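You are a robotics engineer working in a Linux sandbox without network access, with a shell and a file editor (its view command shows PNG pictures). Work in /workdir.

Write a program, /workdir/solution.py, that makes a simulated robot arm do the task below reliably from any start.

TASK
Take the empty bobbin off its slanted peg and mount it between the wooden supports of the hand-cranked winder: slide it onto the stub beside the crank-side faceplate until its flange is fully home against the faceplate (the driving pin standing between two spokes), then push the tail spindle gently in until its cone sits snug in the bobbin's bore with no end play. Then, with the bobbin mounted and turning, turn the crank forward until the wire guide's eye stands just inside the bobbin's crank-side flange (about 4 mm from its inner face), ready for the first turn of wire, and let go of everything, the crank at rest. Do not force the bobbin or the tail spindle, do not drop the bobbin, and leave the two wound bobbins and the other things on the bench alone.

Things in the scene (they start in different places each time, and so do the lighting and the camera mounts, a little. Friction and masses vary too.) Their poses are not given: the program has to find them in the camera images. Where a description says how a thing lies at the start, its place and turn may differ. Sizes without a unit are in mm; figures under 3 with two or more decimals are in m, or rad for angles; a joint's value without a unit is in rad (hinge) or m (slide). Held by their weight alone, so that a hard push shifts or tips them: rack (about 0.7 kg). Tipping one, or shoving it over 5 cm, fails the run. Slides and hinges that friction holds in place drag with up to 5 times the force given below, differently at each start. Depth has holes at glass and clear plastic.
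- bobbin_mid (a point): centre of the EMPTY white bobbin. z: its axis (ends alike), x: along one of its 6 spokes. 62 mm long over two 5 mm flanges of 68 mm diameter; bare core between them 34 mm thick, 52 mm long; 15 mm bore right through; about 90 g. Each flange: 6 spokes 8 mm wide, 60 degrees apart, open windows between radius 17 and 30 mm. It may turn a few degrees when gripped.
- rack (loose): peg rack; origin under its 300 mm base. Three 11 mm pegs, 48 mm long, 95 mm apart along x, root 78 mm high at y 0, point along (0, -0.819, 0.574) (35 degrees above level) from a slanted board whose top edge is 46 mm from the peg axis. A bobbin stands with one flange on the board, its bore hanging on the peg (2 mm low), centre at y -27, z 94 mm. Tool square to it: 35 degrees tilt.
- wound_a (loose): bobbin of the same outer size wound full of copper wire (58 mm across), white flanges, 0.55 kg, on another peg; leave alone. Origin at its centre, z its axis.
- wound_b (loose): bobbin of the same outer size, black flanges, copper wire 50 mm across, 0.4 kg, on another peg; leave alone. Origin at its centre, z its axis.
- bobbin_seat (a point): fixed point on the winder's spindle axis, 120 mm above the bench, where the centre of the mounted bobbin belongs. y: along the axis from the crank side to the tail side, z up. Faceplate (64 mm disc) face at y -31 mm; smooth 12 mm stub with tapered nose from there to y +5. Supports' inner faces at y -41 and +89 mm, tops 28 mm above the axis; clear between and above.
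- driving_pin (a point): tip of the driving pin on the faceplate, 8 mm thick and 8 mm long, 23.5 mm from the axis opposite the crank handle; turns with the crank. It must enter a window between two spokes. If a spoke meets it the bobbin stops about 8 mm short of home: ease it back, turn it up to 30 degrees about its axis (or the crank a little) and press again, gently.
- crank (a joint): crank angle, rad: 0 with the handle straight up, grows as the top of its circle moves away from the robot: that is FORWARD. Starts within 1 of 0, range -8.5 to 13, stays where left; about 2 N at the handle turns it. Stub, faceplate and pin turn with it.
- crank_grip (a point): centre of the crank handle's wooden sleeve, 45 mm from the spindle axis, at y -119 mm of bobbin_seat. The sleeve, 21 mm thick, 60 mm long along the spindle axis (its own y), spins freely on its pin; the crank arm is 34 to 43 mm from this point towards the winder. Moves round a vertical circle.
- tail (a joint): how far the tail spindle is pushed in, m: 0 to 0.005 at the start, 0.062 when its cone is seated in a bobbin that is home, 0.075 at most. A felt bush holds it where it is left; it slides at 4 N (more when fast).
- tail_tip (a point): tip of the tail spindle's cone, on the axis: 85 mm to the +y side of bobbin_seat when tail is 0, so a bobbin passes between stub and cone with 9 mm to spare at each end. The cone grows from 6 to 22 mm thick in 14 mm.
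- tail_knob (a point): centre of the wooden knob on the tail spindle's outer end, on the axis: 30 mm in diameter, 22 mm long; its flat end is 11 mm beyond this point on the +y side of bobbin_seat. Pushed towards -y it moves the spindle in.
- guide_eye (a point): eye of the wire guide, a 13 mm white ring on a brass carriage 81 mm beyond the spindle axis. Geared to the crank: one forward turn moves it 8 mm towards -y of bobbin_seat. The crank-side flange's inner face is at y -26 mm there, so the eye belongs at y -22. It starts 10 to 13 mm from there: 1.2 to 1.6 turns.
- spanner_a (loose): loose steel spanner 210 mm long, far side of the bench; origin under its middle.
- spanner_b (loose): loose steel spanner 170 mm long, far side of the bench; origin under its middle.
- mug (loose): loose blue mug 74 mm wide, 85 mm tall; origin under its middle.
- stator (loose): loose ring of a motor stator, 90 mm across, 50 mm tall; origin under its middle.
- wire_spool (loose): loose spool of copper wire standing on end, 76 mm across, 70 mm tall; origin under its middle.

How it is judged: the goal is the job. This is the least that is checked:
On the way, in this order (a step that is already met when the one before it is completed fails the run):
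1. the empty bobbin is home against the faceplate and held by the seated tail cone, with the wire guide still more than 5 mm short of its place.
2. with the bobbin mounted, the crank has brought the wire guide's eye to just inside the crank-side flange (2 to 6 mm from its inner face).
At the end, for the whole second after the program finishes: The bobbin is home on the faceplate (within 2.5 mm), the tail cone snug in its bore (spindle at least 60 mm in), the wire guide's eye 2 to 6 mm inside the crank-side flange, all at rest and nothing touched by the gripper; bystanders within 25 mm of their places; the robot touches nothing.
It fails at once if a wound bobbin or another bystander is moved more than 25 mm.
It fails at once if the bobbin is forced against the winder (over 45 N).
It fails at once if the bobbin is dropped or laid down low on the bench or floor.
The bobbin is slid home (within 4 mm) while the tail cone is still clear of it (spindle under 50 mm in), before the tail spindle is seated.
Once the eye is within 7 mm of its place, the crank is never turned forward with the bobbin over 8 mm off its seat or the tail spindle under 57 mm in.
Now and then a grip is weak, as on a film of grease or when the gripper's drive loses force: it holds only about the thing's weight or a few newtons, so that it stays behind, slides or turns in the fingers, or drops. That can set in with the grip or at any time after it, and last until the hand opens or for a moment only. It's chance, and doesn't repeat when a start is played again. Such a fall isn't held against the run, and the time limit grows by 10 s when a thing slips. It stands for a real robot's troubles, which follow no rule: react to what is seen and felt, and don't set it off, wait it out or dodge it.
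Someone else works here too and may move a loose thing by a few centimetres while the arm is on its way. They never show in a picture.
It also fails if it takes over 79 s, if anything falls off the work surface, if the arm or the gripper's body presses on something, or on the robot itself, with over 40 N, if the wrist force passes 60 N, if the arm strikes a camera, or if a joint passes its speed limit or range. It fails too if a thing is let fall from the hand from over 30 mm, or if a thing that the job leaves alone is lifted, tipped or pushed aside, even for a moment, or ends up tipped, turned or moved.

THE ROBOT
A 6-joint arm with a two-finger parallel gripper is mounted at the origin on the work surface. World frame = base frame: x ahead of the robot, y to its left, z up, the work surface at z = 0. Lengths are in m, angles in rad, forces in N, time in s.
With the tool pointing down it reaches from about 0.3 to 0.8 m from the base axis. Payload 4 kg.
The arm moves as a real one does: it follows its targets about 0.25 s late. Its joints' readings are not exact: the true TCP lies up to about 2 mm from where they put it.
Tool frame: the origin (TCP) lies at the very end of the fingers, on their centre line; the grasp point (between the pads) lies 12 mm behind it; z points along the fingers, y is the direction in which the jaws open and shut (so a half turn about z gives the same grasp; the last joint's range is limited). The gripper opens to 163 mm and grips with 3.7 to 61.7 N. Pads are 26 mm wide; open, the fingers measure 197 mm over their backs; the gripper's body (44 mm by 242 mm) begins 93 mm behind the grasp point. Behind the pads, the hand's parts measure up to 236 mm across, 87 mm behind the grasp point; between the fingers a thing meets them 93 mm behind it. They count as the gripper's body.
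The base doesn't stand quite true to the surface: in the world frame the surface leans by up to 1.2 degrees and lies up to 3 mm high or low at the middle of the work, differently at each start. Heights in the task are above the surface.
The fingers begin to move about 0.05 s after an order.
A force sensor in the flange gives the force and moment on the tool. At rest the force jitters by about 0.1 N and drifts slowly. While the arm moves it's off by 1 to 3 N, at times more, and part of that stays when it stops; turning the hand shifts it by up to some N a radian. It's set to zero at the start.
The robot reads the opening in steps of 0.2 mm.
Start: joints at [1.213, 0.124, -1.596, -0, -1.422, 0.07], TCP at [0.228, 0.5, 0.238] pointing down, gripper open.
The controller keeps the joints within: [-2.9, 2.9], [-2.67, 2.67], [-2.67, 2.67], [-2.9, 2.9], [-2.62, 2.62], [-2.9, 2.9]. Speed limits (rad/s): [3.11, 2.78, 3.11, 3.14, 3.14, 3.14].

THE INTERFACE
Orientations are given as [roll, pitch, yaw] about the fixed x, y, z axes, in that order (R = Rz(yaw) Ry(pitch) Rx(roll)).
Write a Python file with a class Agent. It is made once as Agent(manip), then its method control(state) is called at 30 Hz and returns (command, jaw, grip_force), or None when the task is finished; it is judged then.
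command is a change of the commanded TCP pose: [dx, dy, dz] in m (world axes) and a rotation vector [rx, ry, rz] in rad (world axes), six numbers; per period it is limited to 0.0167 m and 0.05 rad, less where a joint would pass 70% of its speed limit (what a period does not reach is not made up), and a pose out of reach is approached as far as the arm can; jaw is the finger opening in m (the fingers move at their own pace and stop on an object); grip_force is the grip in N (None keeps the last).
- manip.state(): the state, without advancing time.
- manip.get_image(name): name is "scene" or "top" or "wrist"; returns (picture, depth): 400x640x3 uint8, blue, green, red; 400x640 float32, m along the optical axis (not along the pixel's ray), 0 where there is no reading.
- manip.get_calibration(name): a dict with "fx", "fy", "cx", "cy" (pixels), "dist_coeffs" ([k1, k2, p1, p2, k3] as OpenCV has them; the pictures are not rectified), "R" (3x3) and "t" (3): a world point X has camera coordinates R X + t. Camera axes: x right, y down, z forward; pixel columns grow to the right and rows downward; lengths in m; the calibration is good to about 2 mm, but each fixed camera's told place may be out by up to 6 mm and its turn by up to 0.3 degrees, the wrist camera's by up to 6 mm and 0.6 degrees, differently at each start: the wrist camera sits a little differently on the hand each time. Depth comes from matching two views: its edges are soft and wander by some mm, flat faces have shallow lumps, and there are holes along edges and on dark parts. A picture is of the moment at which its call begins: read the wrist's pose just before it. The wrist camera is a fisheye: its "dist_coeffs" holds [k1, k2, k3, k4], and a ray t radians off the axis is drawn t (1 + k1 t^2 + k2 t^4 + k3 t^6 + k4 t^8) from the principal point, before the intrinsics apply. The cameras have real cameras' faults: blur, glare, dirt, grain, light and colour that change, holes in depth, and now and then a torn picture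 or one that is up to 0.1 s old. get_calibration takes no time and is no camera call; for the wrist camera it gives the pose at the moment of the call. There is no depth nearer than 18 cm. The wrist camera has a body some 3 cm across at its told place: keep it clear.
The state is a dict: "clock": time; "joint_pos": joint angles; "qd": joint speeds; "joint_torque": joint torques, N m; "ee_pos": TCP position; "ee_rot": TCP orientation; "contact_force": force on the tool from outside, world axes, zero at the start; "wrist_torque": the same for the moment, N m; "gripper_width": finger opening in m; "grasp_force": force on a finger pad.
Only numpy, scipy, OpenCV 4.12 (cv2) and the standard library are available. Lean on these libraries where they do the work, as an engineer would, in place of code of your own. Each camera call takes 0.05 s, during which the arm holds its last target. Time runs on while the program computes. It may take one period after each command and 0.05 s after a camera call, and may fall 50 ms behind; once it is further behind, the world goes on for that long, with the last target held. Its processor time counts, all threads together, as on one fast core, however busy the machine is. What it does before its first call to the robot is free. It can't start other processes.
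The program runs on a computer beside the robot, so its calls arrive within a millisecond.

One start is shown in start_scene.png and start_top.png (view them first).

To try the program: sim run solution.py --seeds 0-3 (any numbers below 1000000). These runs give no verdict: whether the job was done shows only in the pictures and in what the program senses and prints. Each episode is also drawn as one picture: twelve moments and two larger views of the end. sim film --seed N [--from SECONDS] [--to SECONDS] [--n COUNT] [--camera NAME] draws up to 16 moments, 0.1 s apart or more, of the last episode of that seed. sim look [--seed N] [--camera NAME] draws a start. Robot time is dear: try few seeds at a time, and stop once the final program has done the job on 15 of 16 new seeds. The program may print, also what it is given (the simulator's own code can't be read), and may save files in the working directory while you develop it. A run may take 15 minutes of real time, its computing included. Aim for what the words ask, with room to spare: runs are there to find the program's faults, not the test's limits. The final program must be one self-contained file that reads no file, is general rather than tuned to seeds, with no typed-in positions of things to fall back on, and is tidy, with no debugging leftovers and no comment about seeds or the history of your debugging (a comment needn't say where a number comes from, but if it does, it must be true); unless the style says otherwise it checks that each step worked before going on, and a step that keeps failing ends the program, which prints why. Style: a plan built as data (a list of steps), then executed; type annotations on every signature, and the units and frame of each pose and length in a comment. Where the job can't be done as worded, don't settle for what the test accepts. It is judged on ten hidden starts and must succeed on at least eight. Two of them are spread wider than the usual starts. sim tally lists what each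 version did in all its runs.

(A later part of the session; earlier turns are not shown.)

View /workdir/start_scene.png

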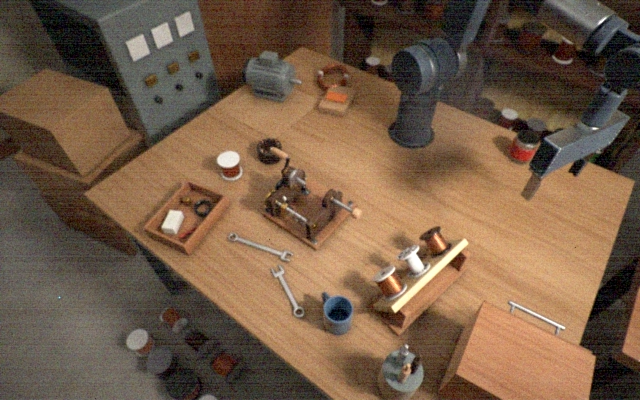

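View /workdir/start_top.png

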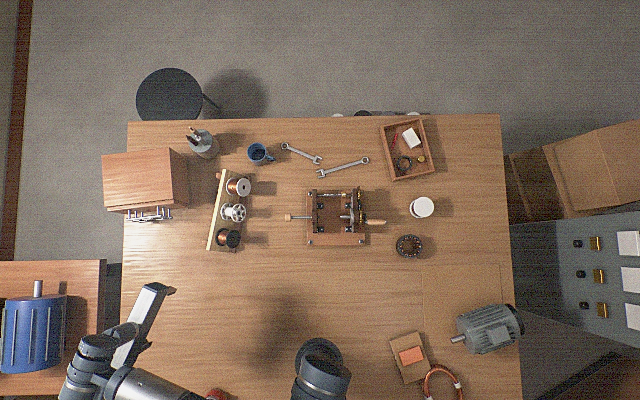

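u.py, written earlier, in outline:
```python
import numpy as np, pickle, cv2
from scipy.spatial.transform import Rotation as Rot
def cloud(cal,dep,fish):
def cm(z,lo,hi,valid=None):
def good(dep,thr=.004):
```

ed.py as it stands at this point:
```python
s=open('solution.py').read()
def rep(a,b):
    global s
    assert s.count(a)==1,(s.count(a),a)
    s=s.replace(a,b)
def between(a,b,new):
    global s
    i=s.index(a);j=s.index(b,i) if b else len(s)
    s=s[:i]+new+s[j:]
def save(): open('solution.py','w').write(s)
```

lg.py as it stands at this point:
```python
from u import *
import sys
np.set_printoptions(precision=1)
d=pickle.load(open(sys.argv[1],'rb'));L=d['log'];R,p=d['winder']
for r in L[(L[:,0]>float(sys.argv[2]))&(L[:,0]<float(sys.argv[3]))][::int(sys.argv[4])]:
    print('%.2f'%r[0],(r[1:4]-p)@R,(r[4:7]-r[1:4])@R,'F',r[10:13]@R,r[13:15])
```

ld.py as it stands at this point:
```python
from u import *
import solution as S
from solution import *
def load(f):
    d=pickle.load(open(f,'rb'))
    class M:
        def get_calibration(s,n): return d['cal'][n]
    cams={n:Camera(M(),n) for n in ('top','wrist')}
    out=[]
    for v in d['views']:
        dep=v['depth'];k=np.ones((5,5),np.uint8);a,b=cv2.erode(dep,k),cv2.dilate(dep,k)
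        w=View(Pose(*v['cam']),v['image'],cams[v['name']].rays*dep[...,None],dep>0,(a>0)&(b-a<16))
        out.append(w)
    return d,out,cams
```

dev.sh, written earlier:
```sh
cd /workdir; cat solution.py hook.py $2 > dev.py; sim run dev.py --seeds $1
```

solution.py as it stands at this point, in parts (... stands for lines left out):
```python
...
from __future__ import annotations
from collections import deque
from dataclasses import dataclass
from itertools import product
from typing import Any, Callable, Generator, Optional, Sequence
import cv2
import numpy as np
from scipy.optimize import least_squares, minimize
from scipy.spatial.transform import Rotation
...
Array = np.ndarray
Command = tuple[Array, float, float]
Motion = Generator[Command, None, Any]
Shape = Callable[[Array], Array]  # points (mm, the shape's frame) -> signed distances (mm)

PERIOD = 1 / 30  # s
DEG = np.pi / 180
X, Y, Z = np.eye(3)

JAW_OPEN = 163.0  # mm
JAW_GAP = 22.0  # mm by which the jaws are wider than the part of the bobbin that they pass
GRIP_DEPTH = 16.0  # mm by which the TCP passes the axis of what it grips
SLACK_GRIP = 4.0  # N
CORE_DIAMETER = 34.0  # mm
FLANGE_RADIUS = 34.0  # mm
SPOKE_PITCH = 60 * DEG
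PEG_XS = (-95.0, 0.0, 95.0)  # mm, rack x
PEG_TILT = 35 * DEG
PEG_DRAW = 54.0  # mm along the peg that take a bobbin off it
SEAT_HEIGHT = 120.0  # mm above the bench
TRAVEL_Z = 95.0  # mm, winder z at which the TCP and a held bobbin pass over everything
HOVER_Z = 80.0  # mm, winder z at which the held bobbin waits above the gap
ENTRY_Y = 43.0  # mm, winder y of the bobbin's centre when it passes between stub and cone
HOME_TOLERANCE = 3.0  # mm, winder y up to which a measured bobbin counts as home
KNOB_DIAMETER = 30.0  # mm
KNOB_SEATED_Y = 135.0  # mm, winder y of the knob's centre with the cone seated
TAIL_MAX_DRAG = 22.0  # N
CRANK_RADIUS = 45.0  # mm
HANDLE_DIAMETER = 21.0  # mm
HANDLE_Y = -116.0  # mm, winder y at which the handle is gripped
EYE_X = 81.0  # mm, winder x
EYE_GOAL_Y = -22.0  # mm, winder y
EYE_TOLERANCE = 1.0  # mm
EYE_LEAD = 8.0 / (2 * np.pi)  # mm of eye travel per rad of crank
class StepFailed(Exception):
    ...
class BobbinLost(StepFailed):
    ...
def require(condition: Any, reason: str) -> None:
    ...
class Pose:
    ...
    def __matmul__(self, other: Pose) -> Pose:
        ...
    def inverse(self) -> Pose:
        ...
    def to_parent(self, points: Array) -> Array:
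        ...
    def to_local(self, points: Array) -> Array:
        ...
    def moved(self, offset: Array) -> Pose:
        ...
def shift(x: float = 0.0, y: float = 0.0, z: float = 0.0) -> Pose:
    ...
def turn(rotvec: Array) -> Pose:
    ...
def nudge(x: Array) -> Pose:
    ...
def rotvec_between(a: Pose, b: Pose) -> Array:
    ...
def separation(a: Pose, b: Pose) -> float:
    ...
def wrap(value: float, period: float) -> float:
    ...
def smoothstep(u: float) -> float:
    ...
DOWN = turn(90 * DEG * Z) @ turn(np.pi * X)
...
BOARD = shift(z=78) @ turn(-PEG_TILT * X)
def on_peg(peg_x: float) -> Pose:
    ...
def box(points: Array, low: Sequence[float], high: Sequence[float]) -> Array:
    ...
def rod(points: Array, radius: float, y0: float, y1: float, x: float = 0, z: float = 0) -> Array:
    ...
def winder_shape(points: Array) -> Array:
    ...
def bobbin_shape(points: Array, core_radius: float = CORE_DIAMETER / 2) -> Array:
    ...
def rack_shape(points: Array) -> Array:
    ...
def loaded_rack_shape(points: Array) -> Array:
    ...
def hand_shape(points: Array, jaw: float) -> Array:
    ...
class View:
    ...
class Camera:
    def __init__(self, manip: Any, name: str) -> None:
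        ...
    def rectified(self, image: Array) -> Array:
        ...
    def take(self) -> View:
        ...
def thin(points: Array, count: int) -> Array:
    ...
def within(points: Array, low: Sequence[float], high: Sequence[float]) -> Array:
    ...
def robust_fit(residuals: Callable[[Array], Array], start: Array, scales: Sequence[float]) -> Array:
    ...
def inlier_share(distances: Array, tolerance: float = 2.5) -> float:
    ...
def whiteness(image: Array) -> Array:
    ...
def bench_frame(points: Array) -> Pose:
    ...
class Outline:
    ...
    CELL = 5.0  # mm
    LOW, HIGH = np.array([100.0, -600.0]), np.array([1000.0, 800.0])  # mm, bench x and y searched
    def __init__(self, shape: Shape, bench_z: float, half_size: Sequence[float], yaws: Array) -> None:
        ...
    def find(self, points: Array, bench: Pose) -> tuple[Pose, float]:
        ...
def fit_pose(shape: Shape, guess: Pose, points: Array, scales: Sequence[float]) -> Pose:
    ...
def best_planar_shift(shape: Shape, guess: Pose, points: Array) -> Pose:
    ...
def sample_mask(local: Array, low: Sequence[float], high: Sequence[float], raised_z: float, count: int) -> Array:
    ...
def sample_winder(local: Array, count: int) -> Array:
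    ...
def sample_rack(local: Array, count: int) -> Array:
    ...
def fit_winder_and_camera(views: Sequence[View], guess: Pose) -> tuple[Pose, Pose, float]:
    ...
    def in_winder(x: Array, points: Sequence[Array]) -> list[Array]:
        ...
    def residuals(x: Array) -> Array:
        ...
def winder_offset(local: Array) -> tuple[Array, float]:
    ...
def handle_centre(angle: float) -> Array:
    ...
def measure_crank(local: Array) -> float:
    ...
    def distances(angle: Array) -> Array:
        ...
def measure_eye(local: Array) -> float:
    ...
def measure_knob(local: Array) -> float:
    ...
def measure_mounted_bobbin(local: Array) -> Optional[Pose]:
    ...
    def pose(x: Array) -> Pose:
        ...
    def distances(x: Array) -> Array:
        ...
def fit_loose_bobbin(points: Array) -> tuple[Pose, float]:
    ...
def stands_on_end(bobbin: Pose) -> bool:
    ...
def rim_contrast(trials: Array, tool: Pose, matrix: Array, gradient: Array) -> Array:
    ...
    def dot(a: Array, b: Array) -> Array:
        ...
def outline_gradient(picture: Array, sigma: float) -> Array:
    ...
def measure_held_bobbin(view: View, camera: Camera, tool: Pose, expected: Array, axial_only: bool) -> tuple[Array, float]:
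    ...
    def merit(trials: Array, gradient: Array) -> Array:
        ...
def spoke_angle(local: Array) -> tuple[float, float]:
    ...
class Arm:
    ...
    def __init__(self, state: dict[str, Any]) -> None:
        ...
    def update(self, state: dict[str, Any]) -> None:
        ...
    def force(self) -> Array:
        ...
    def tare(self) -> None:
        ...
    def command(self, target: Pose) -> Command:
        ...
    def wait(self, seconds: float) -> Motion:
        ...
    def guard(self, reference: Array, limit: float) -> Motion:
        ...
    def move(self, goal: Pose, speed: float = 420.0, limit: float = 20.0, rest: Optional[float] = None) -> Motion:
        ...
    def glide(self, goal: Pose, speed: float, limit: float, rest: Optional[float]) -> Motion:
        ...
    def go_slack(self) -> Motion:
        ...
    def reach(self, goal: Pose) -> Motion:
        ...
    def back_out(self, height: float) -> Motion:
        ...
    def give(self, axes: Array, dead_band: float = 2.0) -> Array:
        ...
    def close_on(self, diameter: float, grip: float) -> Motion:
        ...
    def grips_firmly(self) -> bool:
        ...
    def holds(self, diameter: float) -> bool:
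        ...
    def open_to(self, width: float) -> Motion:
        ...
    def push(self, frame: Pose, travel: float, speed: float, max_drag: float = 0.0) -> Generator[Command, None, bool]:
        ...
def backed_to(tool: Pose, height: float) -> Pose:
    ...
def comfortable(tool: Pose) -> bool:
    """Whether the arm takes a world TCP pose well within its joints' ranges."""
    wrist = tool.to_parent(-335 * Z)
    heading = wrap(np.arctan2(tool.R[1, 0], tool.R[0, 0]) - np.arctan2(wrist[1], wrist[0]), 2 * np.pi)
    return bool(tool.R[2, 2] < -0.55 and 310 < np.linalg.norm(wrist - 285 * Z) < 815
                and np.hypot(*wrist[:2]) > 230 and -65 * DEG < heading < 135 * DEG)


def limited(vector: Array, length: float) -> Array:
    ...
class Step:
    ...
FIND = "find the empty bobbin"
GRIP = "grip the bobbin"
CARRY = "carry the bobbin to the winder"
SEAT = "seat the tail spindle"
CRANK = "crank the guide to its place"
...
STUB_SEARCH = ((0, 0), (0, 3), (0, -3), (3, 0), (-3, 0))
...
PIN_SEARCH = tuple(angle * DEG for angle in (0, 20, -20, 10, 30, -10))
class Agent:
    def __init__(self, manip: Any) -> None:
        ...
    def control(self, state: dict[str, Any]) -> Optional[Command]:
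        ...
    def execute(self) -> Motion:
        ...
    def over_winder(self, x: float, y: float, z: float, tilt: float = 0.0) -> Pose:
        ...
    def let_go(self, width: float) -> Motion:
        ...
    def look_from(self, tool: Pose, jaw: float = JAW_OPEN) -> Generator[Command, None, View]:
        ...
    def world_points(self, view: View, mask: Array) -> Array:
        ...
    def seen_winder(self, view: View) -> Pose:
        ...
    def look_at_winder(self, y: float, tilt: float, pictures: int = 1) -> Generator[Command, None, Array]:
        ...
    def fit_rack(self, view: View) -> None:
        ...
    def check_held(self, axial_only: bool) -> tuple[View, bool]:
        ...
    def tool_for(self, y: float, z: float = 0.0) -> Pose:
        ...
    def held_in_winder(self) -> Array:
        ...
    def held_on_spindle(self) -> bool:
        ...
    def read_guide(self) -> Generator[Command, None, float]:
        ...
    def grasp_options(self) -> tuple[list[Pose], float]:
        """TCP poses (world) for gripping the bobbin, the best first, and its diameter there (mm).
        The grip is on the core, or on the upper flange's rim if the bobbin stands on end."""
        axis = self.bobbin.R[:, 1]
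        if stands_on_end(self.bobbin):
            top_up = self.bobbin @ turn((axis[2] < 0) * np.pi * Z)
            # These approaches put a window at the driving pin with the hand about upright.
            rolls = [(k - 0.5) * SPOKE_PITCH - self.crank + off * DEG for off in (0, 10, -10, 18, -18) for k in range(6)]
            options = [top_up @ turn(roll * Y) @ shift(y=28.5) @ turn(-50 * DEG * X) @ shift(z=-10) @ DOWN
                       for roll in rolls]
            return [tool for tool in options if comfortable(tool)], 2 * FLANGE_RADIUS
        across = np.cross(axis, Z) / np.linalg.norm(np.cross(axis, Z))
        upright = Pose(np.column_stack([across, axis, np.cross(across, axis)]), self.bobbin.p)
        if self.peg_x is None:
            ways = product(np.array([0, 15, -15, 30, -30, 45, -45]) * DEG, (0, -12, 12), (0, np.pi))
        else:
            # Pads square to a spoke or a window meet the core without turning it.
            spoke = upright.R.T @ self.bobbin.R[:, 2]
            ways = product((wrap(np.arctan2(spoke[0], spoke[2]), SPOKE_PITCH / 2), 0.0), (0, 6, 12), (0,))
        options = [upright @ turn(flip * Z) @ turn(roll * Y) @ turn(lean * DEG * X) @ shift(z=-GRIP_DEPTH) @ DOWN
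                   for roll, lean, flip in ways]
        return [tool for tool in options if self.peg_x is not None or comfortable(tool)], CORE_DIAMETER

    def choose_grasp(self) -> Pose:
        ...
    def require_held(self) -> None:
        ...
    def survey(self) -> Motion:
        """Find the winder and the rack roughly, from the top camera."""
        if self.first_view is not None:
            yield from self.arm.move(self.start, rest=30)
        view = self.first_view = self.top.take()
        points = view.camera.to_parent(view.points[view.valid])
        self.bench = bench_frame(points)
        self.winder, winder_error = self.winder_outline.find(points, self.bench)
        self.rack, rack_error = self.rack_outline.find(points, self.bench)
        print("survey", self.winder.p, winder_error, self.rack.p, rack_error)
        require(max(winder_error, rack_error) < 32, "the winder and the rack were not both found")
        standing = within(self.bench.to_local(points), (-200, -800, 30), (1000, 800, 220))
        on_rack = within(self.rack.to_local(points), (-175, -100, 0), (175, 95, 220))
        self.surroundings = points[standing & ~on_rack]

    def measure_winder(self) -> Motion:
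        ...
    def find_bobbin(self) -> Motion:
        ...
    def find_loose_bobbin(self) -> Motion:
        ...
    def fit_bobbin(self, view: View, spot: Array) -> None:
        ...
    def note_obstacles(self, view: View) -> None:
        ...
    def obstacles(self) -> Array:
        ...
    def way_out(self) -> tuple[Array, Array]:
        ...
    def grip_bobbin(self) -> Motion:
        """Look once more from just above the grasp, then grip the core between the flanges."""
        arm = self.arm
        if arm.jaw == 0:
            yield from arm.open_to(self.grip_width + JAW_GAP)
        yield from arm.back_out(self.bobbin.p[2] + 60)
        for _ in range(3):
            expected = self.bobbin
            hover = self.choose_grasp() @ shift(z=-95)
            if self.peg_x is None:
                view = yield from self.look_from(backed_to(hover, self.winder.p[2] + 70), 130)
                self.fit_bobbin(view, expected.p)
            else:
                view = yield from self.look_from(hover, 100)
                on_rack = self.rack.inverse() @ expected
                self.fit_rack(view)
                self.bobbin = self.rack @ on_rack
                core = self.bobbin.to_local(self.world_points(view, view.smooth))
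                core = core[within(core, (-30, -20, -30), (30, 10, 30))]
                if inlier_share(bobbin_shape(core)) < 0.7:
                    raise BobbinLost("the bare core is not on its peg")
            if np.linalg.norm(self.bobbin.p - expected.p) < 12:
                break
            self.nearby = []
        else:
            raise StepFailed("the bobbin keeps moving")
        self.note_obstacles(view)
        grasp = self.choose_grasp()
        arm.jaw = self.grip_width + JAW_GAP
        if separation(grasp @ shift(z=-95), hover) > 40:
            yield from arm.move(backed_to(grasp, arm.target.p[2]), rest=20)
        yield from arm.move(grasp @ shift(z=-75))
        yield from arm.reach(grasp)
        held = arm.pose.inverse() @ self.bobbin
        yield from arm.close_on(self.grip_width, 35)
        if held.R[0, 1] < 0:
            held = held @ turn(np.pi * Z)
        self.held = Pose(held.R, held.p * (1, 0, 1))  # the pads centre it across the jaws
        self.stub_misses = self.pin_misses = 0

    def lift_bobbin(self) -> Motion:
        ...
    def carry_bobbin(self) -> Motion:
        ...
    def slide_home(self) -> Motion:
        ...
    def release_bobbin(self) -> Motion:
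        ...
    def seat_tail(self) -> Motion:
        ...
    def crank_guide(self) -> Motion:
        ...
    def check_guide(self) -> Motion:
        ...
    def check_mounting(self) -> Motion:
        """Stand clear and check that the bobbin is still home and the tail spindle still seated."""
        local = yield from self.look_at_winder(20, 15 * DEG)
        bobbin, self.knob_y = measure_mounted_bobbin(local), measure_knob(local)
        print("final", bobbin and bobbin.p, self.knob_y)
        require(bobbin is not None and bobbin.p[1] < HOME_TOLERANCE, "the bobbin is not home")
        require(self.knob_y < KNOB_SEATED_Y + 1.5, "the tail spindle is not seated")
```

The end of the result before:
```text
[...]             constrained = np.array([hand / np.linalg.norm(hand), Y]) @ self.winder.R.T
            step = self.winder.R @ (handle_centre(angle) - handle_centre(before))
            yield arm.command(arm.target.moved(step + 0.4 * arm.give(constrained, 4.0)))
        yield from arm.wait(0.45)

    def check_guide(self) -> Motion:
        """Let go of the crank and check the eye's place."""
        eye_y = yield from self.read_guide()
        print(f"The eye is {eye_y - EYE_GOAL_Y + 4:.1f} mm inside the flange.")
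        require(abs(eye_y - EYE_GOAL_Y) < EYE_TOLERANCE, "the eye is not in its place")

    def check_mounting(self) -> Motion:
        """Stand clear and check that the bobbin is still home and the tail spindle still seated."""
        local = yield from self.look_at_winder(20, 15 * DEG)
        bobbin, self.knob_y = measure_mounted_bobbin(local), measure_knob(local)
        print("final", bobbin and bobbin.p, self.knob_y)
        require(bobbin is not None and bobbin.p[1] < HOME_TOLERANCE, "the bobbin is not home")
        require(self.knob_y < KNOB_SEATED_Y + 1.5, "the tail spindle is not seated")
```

```bash
cd /workdir; cat > t13.py <<'E'
from u import *
import glob
from scipy.optimize import least_squares
A=[]
for f in glob.glob('old/r_*')+glob.glob('data/r_*'):
    d=pickle.load(open(f,'rb'));L=d['log']
    for i,v in enumerate(d['views']):
        k=np.argmin(abs(L[:,0]-v['t']));A.append((v['tool'][0],v['tool'][1],L[k,15:21],f,i,v['rack'][1]))
R=np.array([a[0] for a in A]);p=np.array([a[1] for a in A]);q=np.array([a[2] for a in A])
def dist(x): return np.linalg.norm(p-R[:,:,2]*x[0]-[0,0,x[1]],axis=1)
r=least_squares(lambda x:dist(x)-np.sqrt(x[2]**2+x[3]**2+2*x[2]*x[3]*np.cos(q[:,2]+x[4])),[335,285,400,450,0]);print(r.x,r.fun.std(),abs(r.fun).max())
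D=dist([335,285])
for k in np.argsort(-q[:,2])[:8]: print(A[k][3:],p[k],q[k,2],D[k])
for k in np.argsort(q[:,2])[:30:4]: print(A[k][3:5],p[k],q[k,2],D[k])
E
python3 t13.py
```

```text
[335.3867 247.9513 336.6977 539.0244   0.0158] 8.235704335864936 26.743570730794715
('old/r_583_7.pkl', 5, array([589.5947, 302.387 ,   2.345 ])) [599.0028 318.7321 163.598 ] -0.4505099348081918 851.4593996210039
('old/r_519_-57.pkl', 5, array([476.9525, 380.8299,   3.0369])) [574.3794 386.6725 162.6809] -0.5175478988711235 846.3357432237592
('old/r_562_-162.pkl', 5, array([550.2969, 292.9758,  -3.938 ])) [559.6716 310.1376 155.2042] -0.657214895120094 827.392306785635
('old/r_502_-161.pkl', 6, array([609.504 , 294.3688,  -1.2131])) [528.0478 350.0227 156.4843] -0.754436958279722 814.4803741945816
('old/r_502_-161.pkl', 5, array([610.027 , 295.7547,  -1.6332])) [528.1033 350.4561 156.3835] -0.7643532230856637 812.9911841433226
('old/r_445_-59.pkl', 5, array([503.356 , 242.4596,  -0.199 ])) [592.7631 202.0338 158.868 ] -0.8435067157122239 800.5172013959807
('old/r_443_-59.pkl', 5, array([501.2591, 240.533 ,   4.1695])) [590.961  200.3911 163.4343] -0.8508790856229604 799.3196257913982
('old/r_538_-81.pkl', 5, array([483.6433, 383.653 ,   3.5683])) [580.0002 392.1778 169.1625] -0.8658554995922791 799.4038292046981
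('old/r_549_-188.pkl', 11) [481.9401 121.6743 192.0955] -2.5340894072479947 332.3297981483922
('old/r_549_-188.pkl', 10) [499.6516 162.9787 191.9643] -2.289141593044343 420.0559657789071
('old/r_443_-59.pkl', 4) [402.9689 107.1283 223.7759] -2.225064724954547 400.3801817360469
('old/r_502_-161.pkl', 8) [ 501.9613 -116.0215  187.0482] -2.12422461197454 444.47824884579717
('old/r_562_-162.pkl', 4) [456.6317 159.5945 216.4895] -2.0902366016281 449.1945536614842
('old/r_583_7.pkl', 9) [579.6403   5.6804 112.1905] -2.0563440159949566 475.29347318364427
('old/r_538_-81.pkl', 7) [543.6809 -36.1623 108.012 ] -1.98306726832002 491.9656363280658
('data/r_526_48.pkl', 2) [503.5619  77.2344 209.8604] -1.9710191197066278 506.1708188922842
```

```bash
cd /workdir; cat > edit.py <<'E'
from ed import *
import ed, re
rep('''    """Whether the arm takes a world TCP pose well within its joints' ranges."""
    wrist = tool.to_parent(-335 * Z)
    heading = wrap(np.arctan2(tool.R[1, 0], tool.R[0, 0]) - np.arctan2(wrist[1], wrist[0]), 2 * np.pi)
    return bool(tool.R[2, 2] < -0.55 and 310 < np.linalg.norm(wrist - 285 * Z) < 815
                and np.hypot(*wrist[:2]) > 230 and -65 * DEG < heading < 135 * DEG)
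''','''    """Whether a grasp (TCP, world) and the stand-off before it lie well within the joints' ranges."""
    wrists = tool.to_parent(np.outer((-HAND_LENGTH, -HAND_LENGTH - STAND_OFF), Z))
    stretch = np.linalg.norm(wrists - SHOULDER, axis=1)
    heading = wrap(np.arctan2(tool.R[1, 0], tool.R[0, 0]) - np.arctan2(wrists[0, 1], wrists[0, 0]), 2 * np.pi)
    return bool(tool.R[2, 2] < -0.55 and WRIST_RANGE[0] < stretch.min() and stretch.max() < WRIST_RANGE[1]
                and np.hypot(*wrists[0, :2]) > 230 and -65 * DEG < heading < 135 * DEG)
''')
rep("JAW_OPEN = 163.0  # mm\n",'''SHOULDER = np.array([0.0, 0.0, 285.0])  # mm, world
HAND_LENGTH = 335.0  # mm from the wrist's centre to the TCP
WRIST_RANGE = (320.0, 845.0)  # mm from the shoulder
STAND_OFF = 95.0  # mm behind a grasp, from where the bobbin is looked at once more
JAW_OPEN = 163.0  # mm
''')
rep("self.choose_grasp() @ shift(z=-95)","self.choose_grasp() @ shift(z=-STAND_OFF)");rep("grasp @ shift(z=-95), hover","grasp @ shift(z=-STAND_OFF), hover")
rep("ways = product((wrap(np.arctan2(spoke[0], spoke[2]), SPOKE_PITCH / 2), 0.0), (0, 6, 12), (0,))","square = wrap(np.arctan2(spoke[0], spoke[2]), SPOKE_PITCH / 2)\n            ways = product((square, *np.array([0, -12, 12, -24, 24]) * DEG), (0, 6, 12), (0,))")
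rep("if self.peg_x is not None or comfortable(tool)]","if comfortable(tool)]")
rep("HOME_TOLERANCE = 3.0","HOME_TOLERANCE = 2.5")
rep("max(winder_error, rack_error) < 32","max(winder_error, rack_error) < 38")
rep("then grip the core between the flanges.","then grip the bobbin.")
rep('''the tail spindle is not seated")''','''the tail spindle is not seated")
        print(f"The bobbin is {bobbin.p[1]:.1f} mm from home, the tail spindle "
              f"{self.knob_y - KNOB_SEATED_Y:.1f} mm from its seat.")''')
ed.s=re.sub(r'\n *print\("[a-z][^\n]*','',ed.s)
save()
E
python3 edit.py; grep -n "print(" solution.py; awk 'length>120' solution.py; cat > inj2.py <<'E'

_B = Agent
class Agent(_B):
    def control(s, st):
        global WRIST_RANGE
        a = s.arm
        if not hasattr(s,'_w'): s._w={}; WRIST_RANGE=(320,770.)
        weak=False
        for name,dia,delay in (('knob',30,1.6),('crank',21,1.2+(s.winder.p[0]>550)*2.5)):
            if a.jaw==0 and abs(st['gripper_width']*1000-dia)<2.5 and name not in s._w and st['grasp_force']>20: s._w[name]=a.clock+delay
            if name in s._w and a.jaw!=0: s._w[name]=1e9
            if name in s._w and a.clock>s._w[name] and (name=='crank' or s.winder.p[0]>550): weak=True
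        if weak and st['grasp_force']>1: st=dict(st,grasp_force=a.grip)
        r = super().control(st)
        if r is not None and weak and a.jaw==0: return r[0],r[1],3.7
        return r
E
mv data/r_* old/; time bash dev.sh 13-14 inj2.py
```

```text
761:                print(f"{self.arm.clock:5.1f} s  done: {step.name}")
764:                print(f"{self.arm.clock:5.1f} s  failed to {step.name}: {failure}")
767:                    print(f"Giving up: could not {step.name}: {failure}")
834:            print(f"The bobbin has slipped by {np.hypot(x, z):.0f} mm and {abs(tilt):.0f} degrees.")
944:        print(spokes)
1126:                print(f"A spoke has met the driving pin {y:.0f} mm short of home; turning the bobbin.")
1197:        print(f"The eye is {eye_y - EYE_GOAL_Y + 4:.1f} mm inside the flange.")
1206:        print(f"The bobbin is {bobbin.p[1]:.1f} mm from home, the tail spindle "
def measure_held_bobbin(view: View, camera: Camera, tool: Pose, expected: Array, axial_only: bool) -> tuple[Array, float]:
            rolls = [(k - 0.5) * SPOKE_PITCH - self.crank + off * DEG for off in (0, 10, -10, 18, -18) for k in range(6)]
seed 13: stopped at 79.00 s: out of time (79.0 s, 0.43 s of it while the program computed)
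  peaks (forces smoothed over 0.04 s; joint_speed as a share of its limit): {'wrist_N': 19.41, 'joint_speed': 0.57}
  printed:
      0.0 s  done: survey the bench
    /workdir/data/r_583_7.pkl
      7.8 s  failed to measure the winder: the crank handle is not in sight
     10.6 s  done: survey the bench
     18.3 s  done: measure the winder
    {-95.0: (0.2816359202158607, 0.006386251297261063), 0.0: (0.5148207615469861, 0.819509583552318), 95.0: (-0.3881456711885935, 0.03252812261949792)}
     20.1 s  done: find the empty bobbin
     24.2 s  done: grip the bobbin
     25.8 s  failed to lift the bobbin out: the hand met something with over 14 N
     27.3 s  done: lift the bobbin out
     30.6 s  done: carry the bobbin to the winder
    A spoke has met the driving pin 8 mm short of home; turning the bobbin.
     39.2 s  done: slide the bobbin home
     41.8 s  done: let go of the bobbin
     51.1 s  failed to seat the tail spindle: the spindle is 27.9 mm short
     59.1 s  done: seat the tail spindle
     68.3 s  failed to crank the guide to its place: the handle has slipped in the fingers
     77.5 s  done: crank the guide to its place
seed 14: ran (59.53 s, 0.17 s of it while the program computed)
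  peaks (forces smoothed over 0.04 s; joint_speed as a share of its limit): {'wrist_N': 22.23, 'joint_speed': 0.67}
  printed:
      0.0 s  done: survey the bench
    /workdir/data/r_502_-161.pkl
      8.0 s  done: measure the winder
    {-95.0: (-0.5170427978045915, 0.8520668255472496), 0.0: (-0.05903273918661547, 0.012079418447033129), 95.0: (0.005807081786890691, 0.011174665285115723)}
     10.1 s  done: find the empty bobbin
     14.3 s  done: grip the bobbin
     16.3 s  done: lift the bobbin out
     20.7 s  done: carry the bobbin to the winder
     24.4 s  done: slide the bobbin home
     27.0 s  done: let go of the bobbin
     36.4 s  done: seat the tail spindle
     44.4 s  failed to crank the guide to its place: the handle has slipped in the fingers
     54.3 s  done: crank the guide to its place
    The eye is 3.9 mm inside the flange.
     56.9 s  done: check the guide
    The bobbin is -0.8 mm from home, the tail spindle -0.0 mm from its seat.
     58.2 s  done: check the mounting
    q range [-0.56 -0.23 -2.09 -0.55 -1.73 -2.46] [ 1.21  0.7  -1.07  0.49 -0.92  0.07]
seed 13 drawn, picture: /workdir/pics/film_30_13.png
seed 14 drawn, picture: /workdir/pics/film_30_14.png
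2 run

real	5m19.773s
user	0m0.065s
sys	0m0.017s
```

```bash
cd /workdir; python3 lg.py data/r_583_7.pkl 23.6 26.4 3; grep -c "" solution.py; grep -n "^def \|^class \|    def " solution.py | awk '{print $2,$3}' | cut -d'(' -f1 | sort | uniq -d; cat > t14.py <<'E'
from ld import *
import glob
o=[]
for f in ['data/r_583_7.pkl']+sorted(glob.glob('old/r_*')):
  d,V,cams=load(f);W=Pose(*d['winder']);M=Pose(*d['views'][-1]['mount']);v=V[2]
  L=W.to_local((v.camera@M).to_parent(v.points[v.valid]));p=L[within(L,(-60,-140,-52),(60,-97,60))];p=p[abs(np.hypot(p[:,0],p[:,2])-45)<14]
  try:a=measure_crank(L);x,_,z=handle_centre(a);sh=inlier_share(rod(p,10.5,-150,-88,x,z))
  except StepFailed: a=sh=None
  print(f,len(p),a,sh);o.append(v.image)
cv2.imwrite('m.png',np.vstack([np.hstack(o[i:i+3]) for i in (0,3,6,9)]))
E
python3 t14.py
```

View /workdir/m.png

```text
23.62 [-11.9 267.5 -37.6] [-0.3 -1.2 -2. ] F [0.2 1.4 0.1] [55.9  0. ]
23.73 [-11.9 267.4 -38. ] [-0.3 -1.  -1.6] F [-0.   0.  -0.1] [55.9  0. ]
23.82 [-12.  267.2 -38.2] [-0.3 -0.8 -1.3] F [-0.1  0.2 -0.1] [46.6  0. ]
23.93 [-12.  267.  -38.5] [-0.2 -0.7 -1.1] F [-1.3  0.3  0.1] [34.6  8. ]
24.02 [-12.  267.  -38.5] [-0. -0. -0.] F [-0.7  0.7  1.8] [34.1 35. ]
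24.12 [-12.  267.  -38.5] [-0. -0. -0.] F [-0.8  0.6  2. ] [34.1 35. ]
24.23 [-12.  267.  -38.5] [0.  0.1 0.1] F [-0.9  0.7  2.4] [34.1 35. ]
24.32 [-12.  267.  -38.5] [0.2 0.6 1. ] F [-1.3  0.6  5.4] [34.1 35. ]
24.43 [-12.  267.  -38.5] [0.2 0.7 1.4] F [-1.1  0.5  6. ] [34.1 35. ]
24.52 [-12.  267.  -38.5] [-0.5 -1.5  3. ] F [-0.7  1.   4.3] [34.1 35. ]
24.62 [-12.1 266.9 -38.4] [-2.  -5.5  6. ] F [0.1 1.3 0. ] [34.1 35. ]
24.73 [-12.2 266.5 -37.6] [ -3.9 -10.8   9.4] F [ 0.4  0.9 -0.9] [34.1 35. ]
24.82 [-12.9 264.3 -34.7] [ -5.7 -14.9  11.4] F [-0.1  0.6 -1.7] [34.1 35. ]
24.93 [-15.  259.4 -30.5] [ -6.  -16.7  12.1] F [ 0.2  0.9 -1.4] [34.1 35. ]
25.02 [-17.3 253.3 -25.2] [ -6.  -16.8  11.5] F [ 0.2  1.2 -1.2] [34.1 35. ]
25.12 [-19.5 247.1 -20. ] [ -5.7 -15.8  10.2] F [ 0.4  0.9 -1.5] [34.1 35. ]
25.23 [-21.8 240.9 -15.3] [ -4.7 -13.2   8.2] F [-0.1  0.3 -1. ] [34.1 35. ]
25.32 [-23.5 237.6 -11.7] [-0.2 -0.7  0.3] F [-3.7 12.3 -3.4] [34.1 35. ]
25.43 [-25.5 234.1  -8. ] [ 1.3  6.5 -6.1] F [-8.   8.2  3.8] [34.1 35. ]
25.52 [-25.8 233.7  -7.7] [ 1.6  6.9 -6.4] F [-7.2  4.1  4.4] [34.1 35. ]
25.62 [-25.3 234.6  -9.4] [ 1.1  6.1 -4.8] F [-11.    5.9   7.1] [34.1 35.1]
25.73 [-24.8 236.2 -10.9] [ 0.6  4.5 -3.2] F [-10.1   6.8   5.9] [34.1 35. ]
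25.82 [-24.6 236.8 -11.7] [ 0.5  3.9 -2.4] F [-7.1  5.1  4.1] [34.1 35. ]
25.93 [-24.5 237.  -11.9] [ 0.5  4.3 -1.4] F [-6.2  4.6  3.3] [34.1 35. ]
26.02 [-24.4 237.2 -11.9] [ 0.3  3.9 -0.7] F [-6.1  4.2  2.3] [34.1 35. ]
26.12 [-24.  237.6 -11.7] [-1.9 -1.4  2.7] F [-4.5  3.8  0.4] [34.1 35. ]
26.23 [-23.9 237.7 -11.5] [-4.1 -7.2  6.9] F [-2.5  4.8 -1.6] [34.1 35. ]
26.32 [-24.5 237.   -9.9] [-4.  -8.1  6.5] F [-0.3  1.4 -3.8] [34.1 35. ]
1207
def __init__
def distances
data/r_583_7.pkl 101 -0.380878511791772 0.5544554455445545
old/r_443_-59.pkl 1718 0.4083790317760882 0.9633294528521537
old/r_445_-59.pkl 1715 0.39924093234018654 0.963265306122449
old/r_462_-129.pkl 1778 0.27463521413570163 0.9707536557930259
old/r_463_-131.pkl 1738 0.9254524076670985 0.9597238204833142
old/r_502_-161.pkl 1663 0.6527112515207227 0.9482862297053518
old/r_516_-152.pkl 1754 0.44326215566848354 0.9732041049030786
old/r_519_-57.pkl 1758 -0.03806131285679128 0.9744027303754266
old/r_520_-158.pkl 1780 0.45033610530512697 0.9764044943820225
old/r_526_48.pkl 909 -0.7272507189687347 0.9416941694169417
old/r_538_-81.pkl 1563 0.7967904478978217 0.9705694177863083
old/r_549_-188.pkl 420 -0.65689955249731 0.8642857142857143
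old/r_562_-162.pkl 1613 0.8137710663291454 0.9448233106013639
old/r_572_-74.pkl 220 -0.925397782678166 0.7181818181818181
old/r_583_7.pkl 92 -0.39093654084574414 0.5869565217391305
old/r_624_-103.pkl 546 -0.08120295939666021 0.9358974358974359
```

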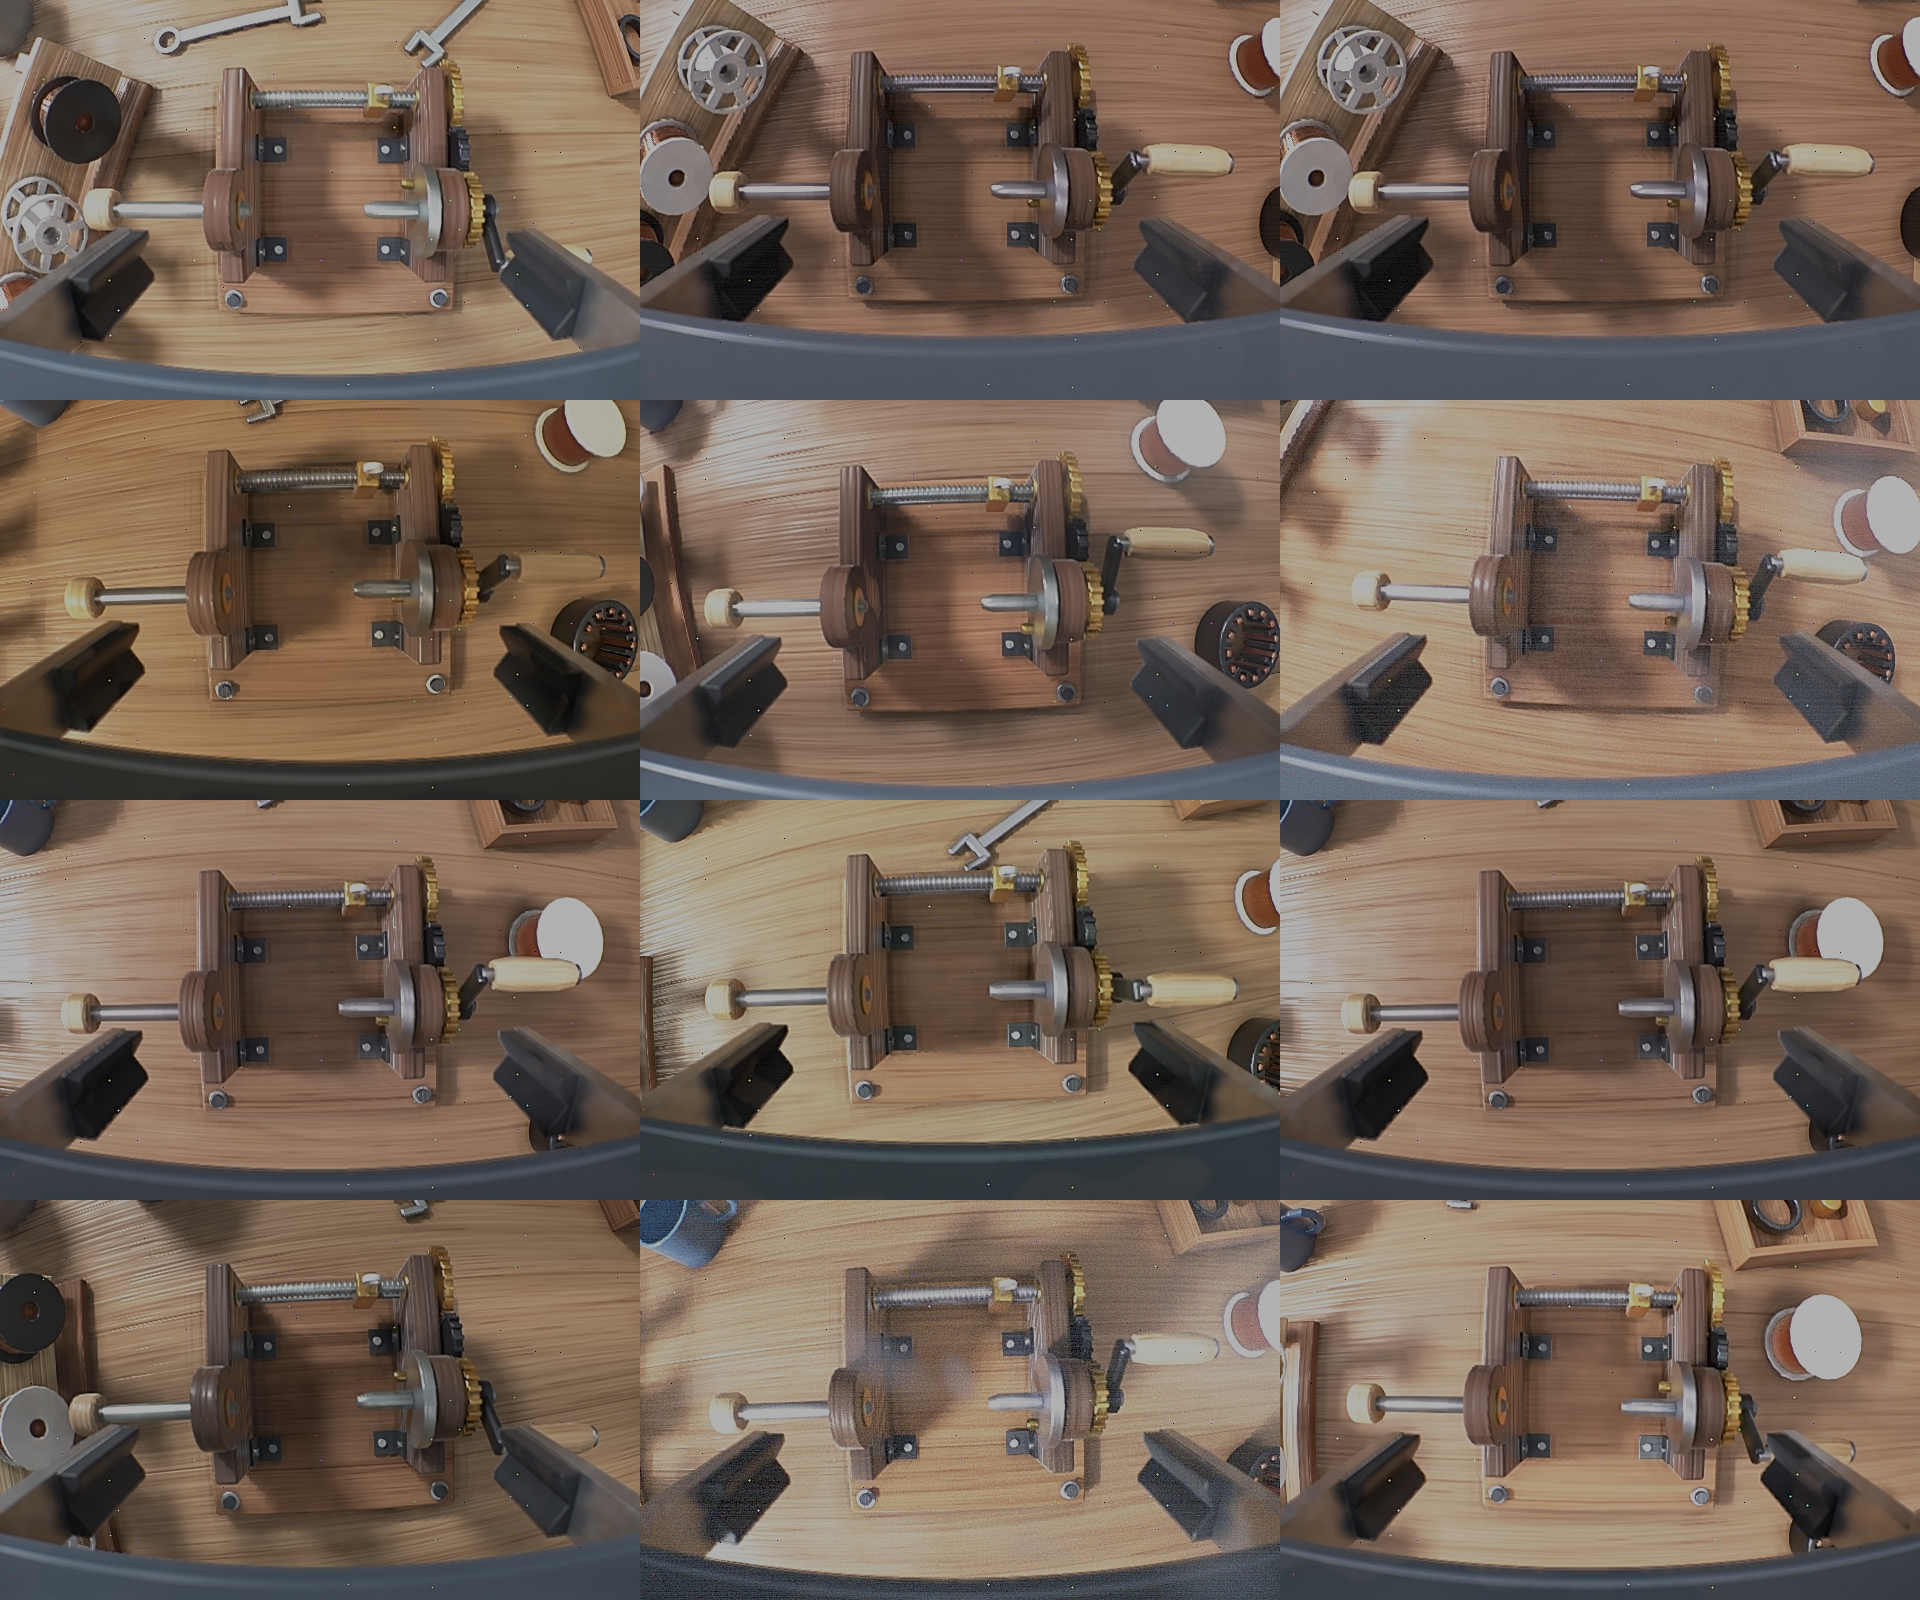

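```bash
cd /workdir; cat > t15.py <<'E'
from ld import *
import glob
np.set_printoptions(precision=0)
a=np.linspace(0,6.283,60);kn=np.array([[r*np.cos(t),y,r*np.sin(t)] for t in a for r,y in ((15,206),(8,208),(0,208),(15,197),(15,187))])
for f in sorted(glob.glob('old/r_*')):
  d=pickle.load(open(f,'rb'));W=Pose(*d['winder']);K=Pose(*d['views'][6]['rack']);P=W.to_parent(kn);t=K.to_local(d['views'][5]['tool'][1])[0]
  c=[min(bobbin_shape((K@on_peg(x)@shift(y=-s,z=2+u*.82)@shift(y=-u*.57)).to_local(P)).min() for s,u in [(s,0) for s in range(0,55,6)]+[(54,u) for u in range(0,40,5)]) for x in PEG_XS]
  print(f,'knob in rack',K.to_local(W.to_parent(np.array([0,208,0.]))),'clear',np.array(c),'empty',round(t/95))
E
python3 t15.py; rm -f pics/look_*; for s in $(seq 100 135); do sim look --seed $s --camera top; done > looks.txt; python3 -c "
import cv2,numpy as np
fs=[l.split()[-1] for l in open('looks.txt')]
ims=[cv2.resize(cv2.imread(f)[130:290,180:400],None,fx=1.45,fy=1.45,interpolation=cv2.INTER_CUBIC) for f in fs]
for i,m in enumerate(ims): cv2.putText(m,str(100+i),(2,225),0,.6,(0,255,255),2)
cv2.imwrite('m.png',np.vstack([np.hstack(ims[i:i+6]) for i in range(0,36,6)]))"
```

View /workdir/m.png

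```text
old/r_443_-59.pkl knob in rack [ 12. -97. 119.] clear [65. -2. 30.] empty 1
old/r_445_-59.pkl knob in rack [ 14. -95. 119.] clear [66. -2. 28.] empty 1
old/r_462_-129.pkl knob in rack [ -65. -272.  119.] clear [157. 165. 206.] empty -1
old/r_463_-131.pkl knob in rack [ -48. -155.  118.] clear [ 44.  50. 114.] empty 1
old/r_502_-161.pkl knob in rack [ -23. -279.  118.] clear [175. 159. 183.] empty -1
old/r_516_-152.pkl knob in rack [  93. -335.  119.] clear [272. 233. 220.] empty -1
old/r_519_-57.pkl knob in rack [ 101. -218.  119.] clear [191. 128. 104.] empty 1
old/r_520_-158.pkl knob in rack [  90. -337.  117.] clear [272. 234. 222.] empty -1
old/r_526_48.pkl knob in rack [  6. -96. 119.] clear [55. -5. 43.] empty -1
old/r_538_-81.pkl knob in rack [  47. -256.  120.] clear [180. 144. 146.] empty 1
old/r_549_-188.pkl knob in rack [  66. -181.  119.] clear [141.  79.  68.] empty 1
old/r_562_-162.pkl knob in rack [ 169. -182.  119.] clear [237. 153.  88.] empty 0
old/r_572_-74.pkl knob in rack [ 161. -244.  119.] clear [252. 180. 135.] empty -1
old/r_583_7.pkl knob in rack [ 35. -83. 119.] clear [84. -2.  9.] empty 0
old/r_624_-103.pkl knob in rack [  18. -118.  120.] clear [70.  5. 36.] empty 0
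```

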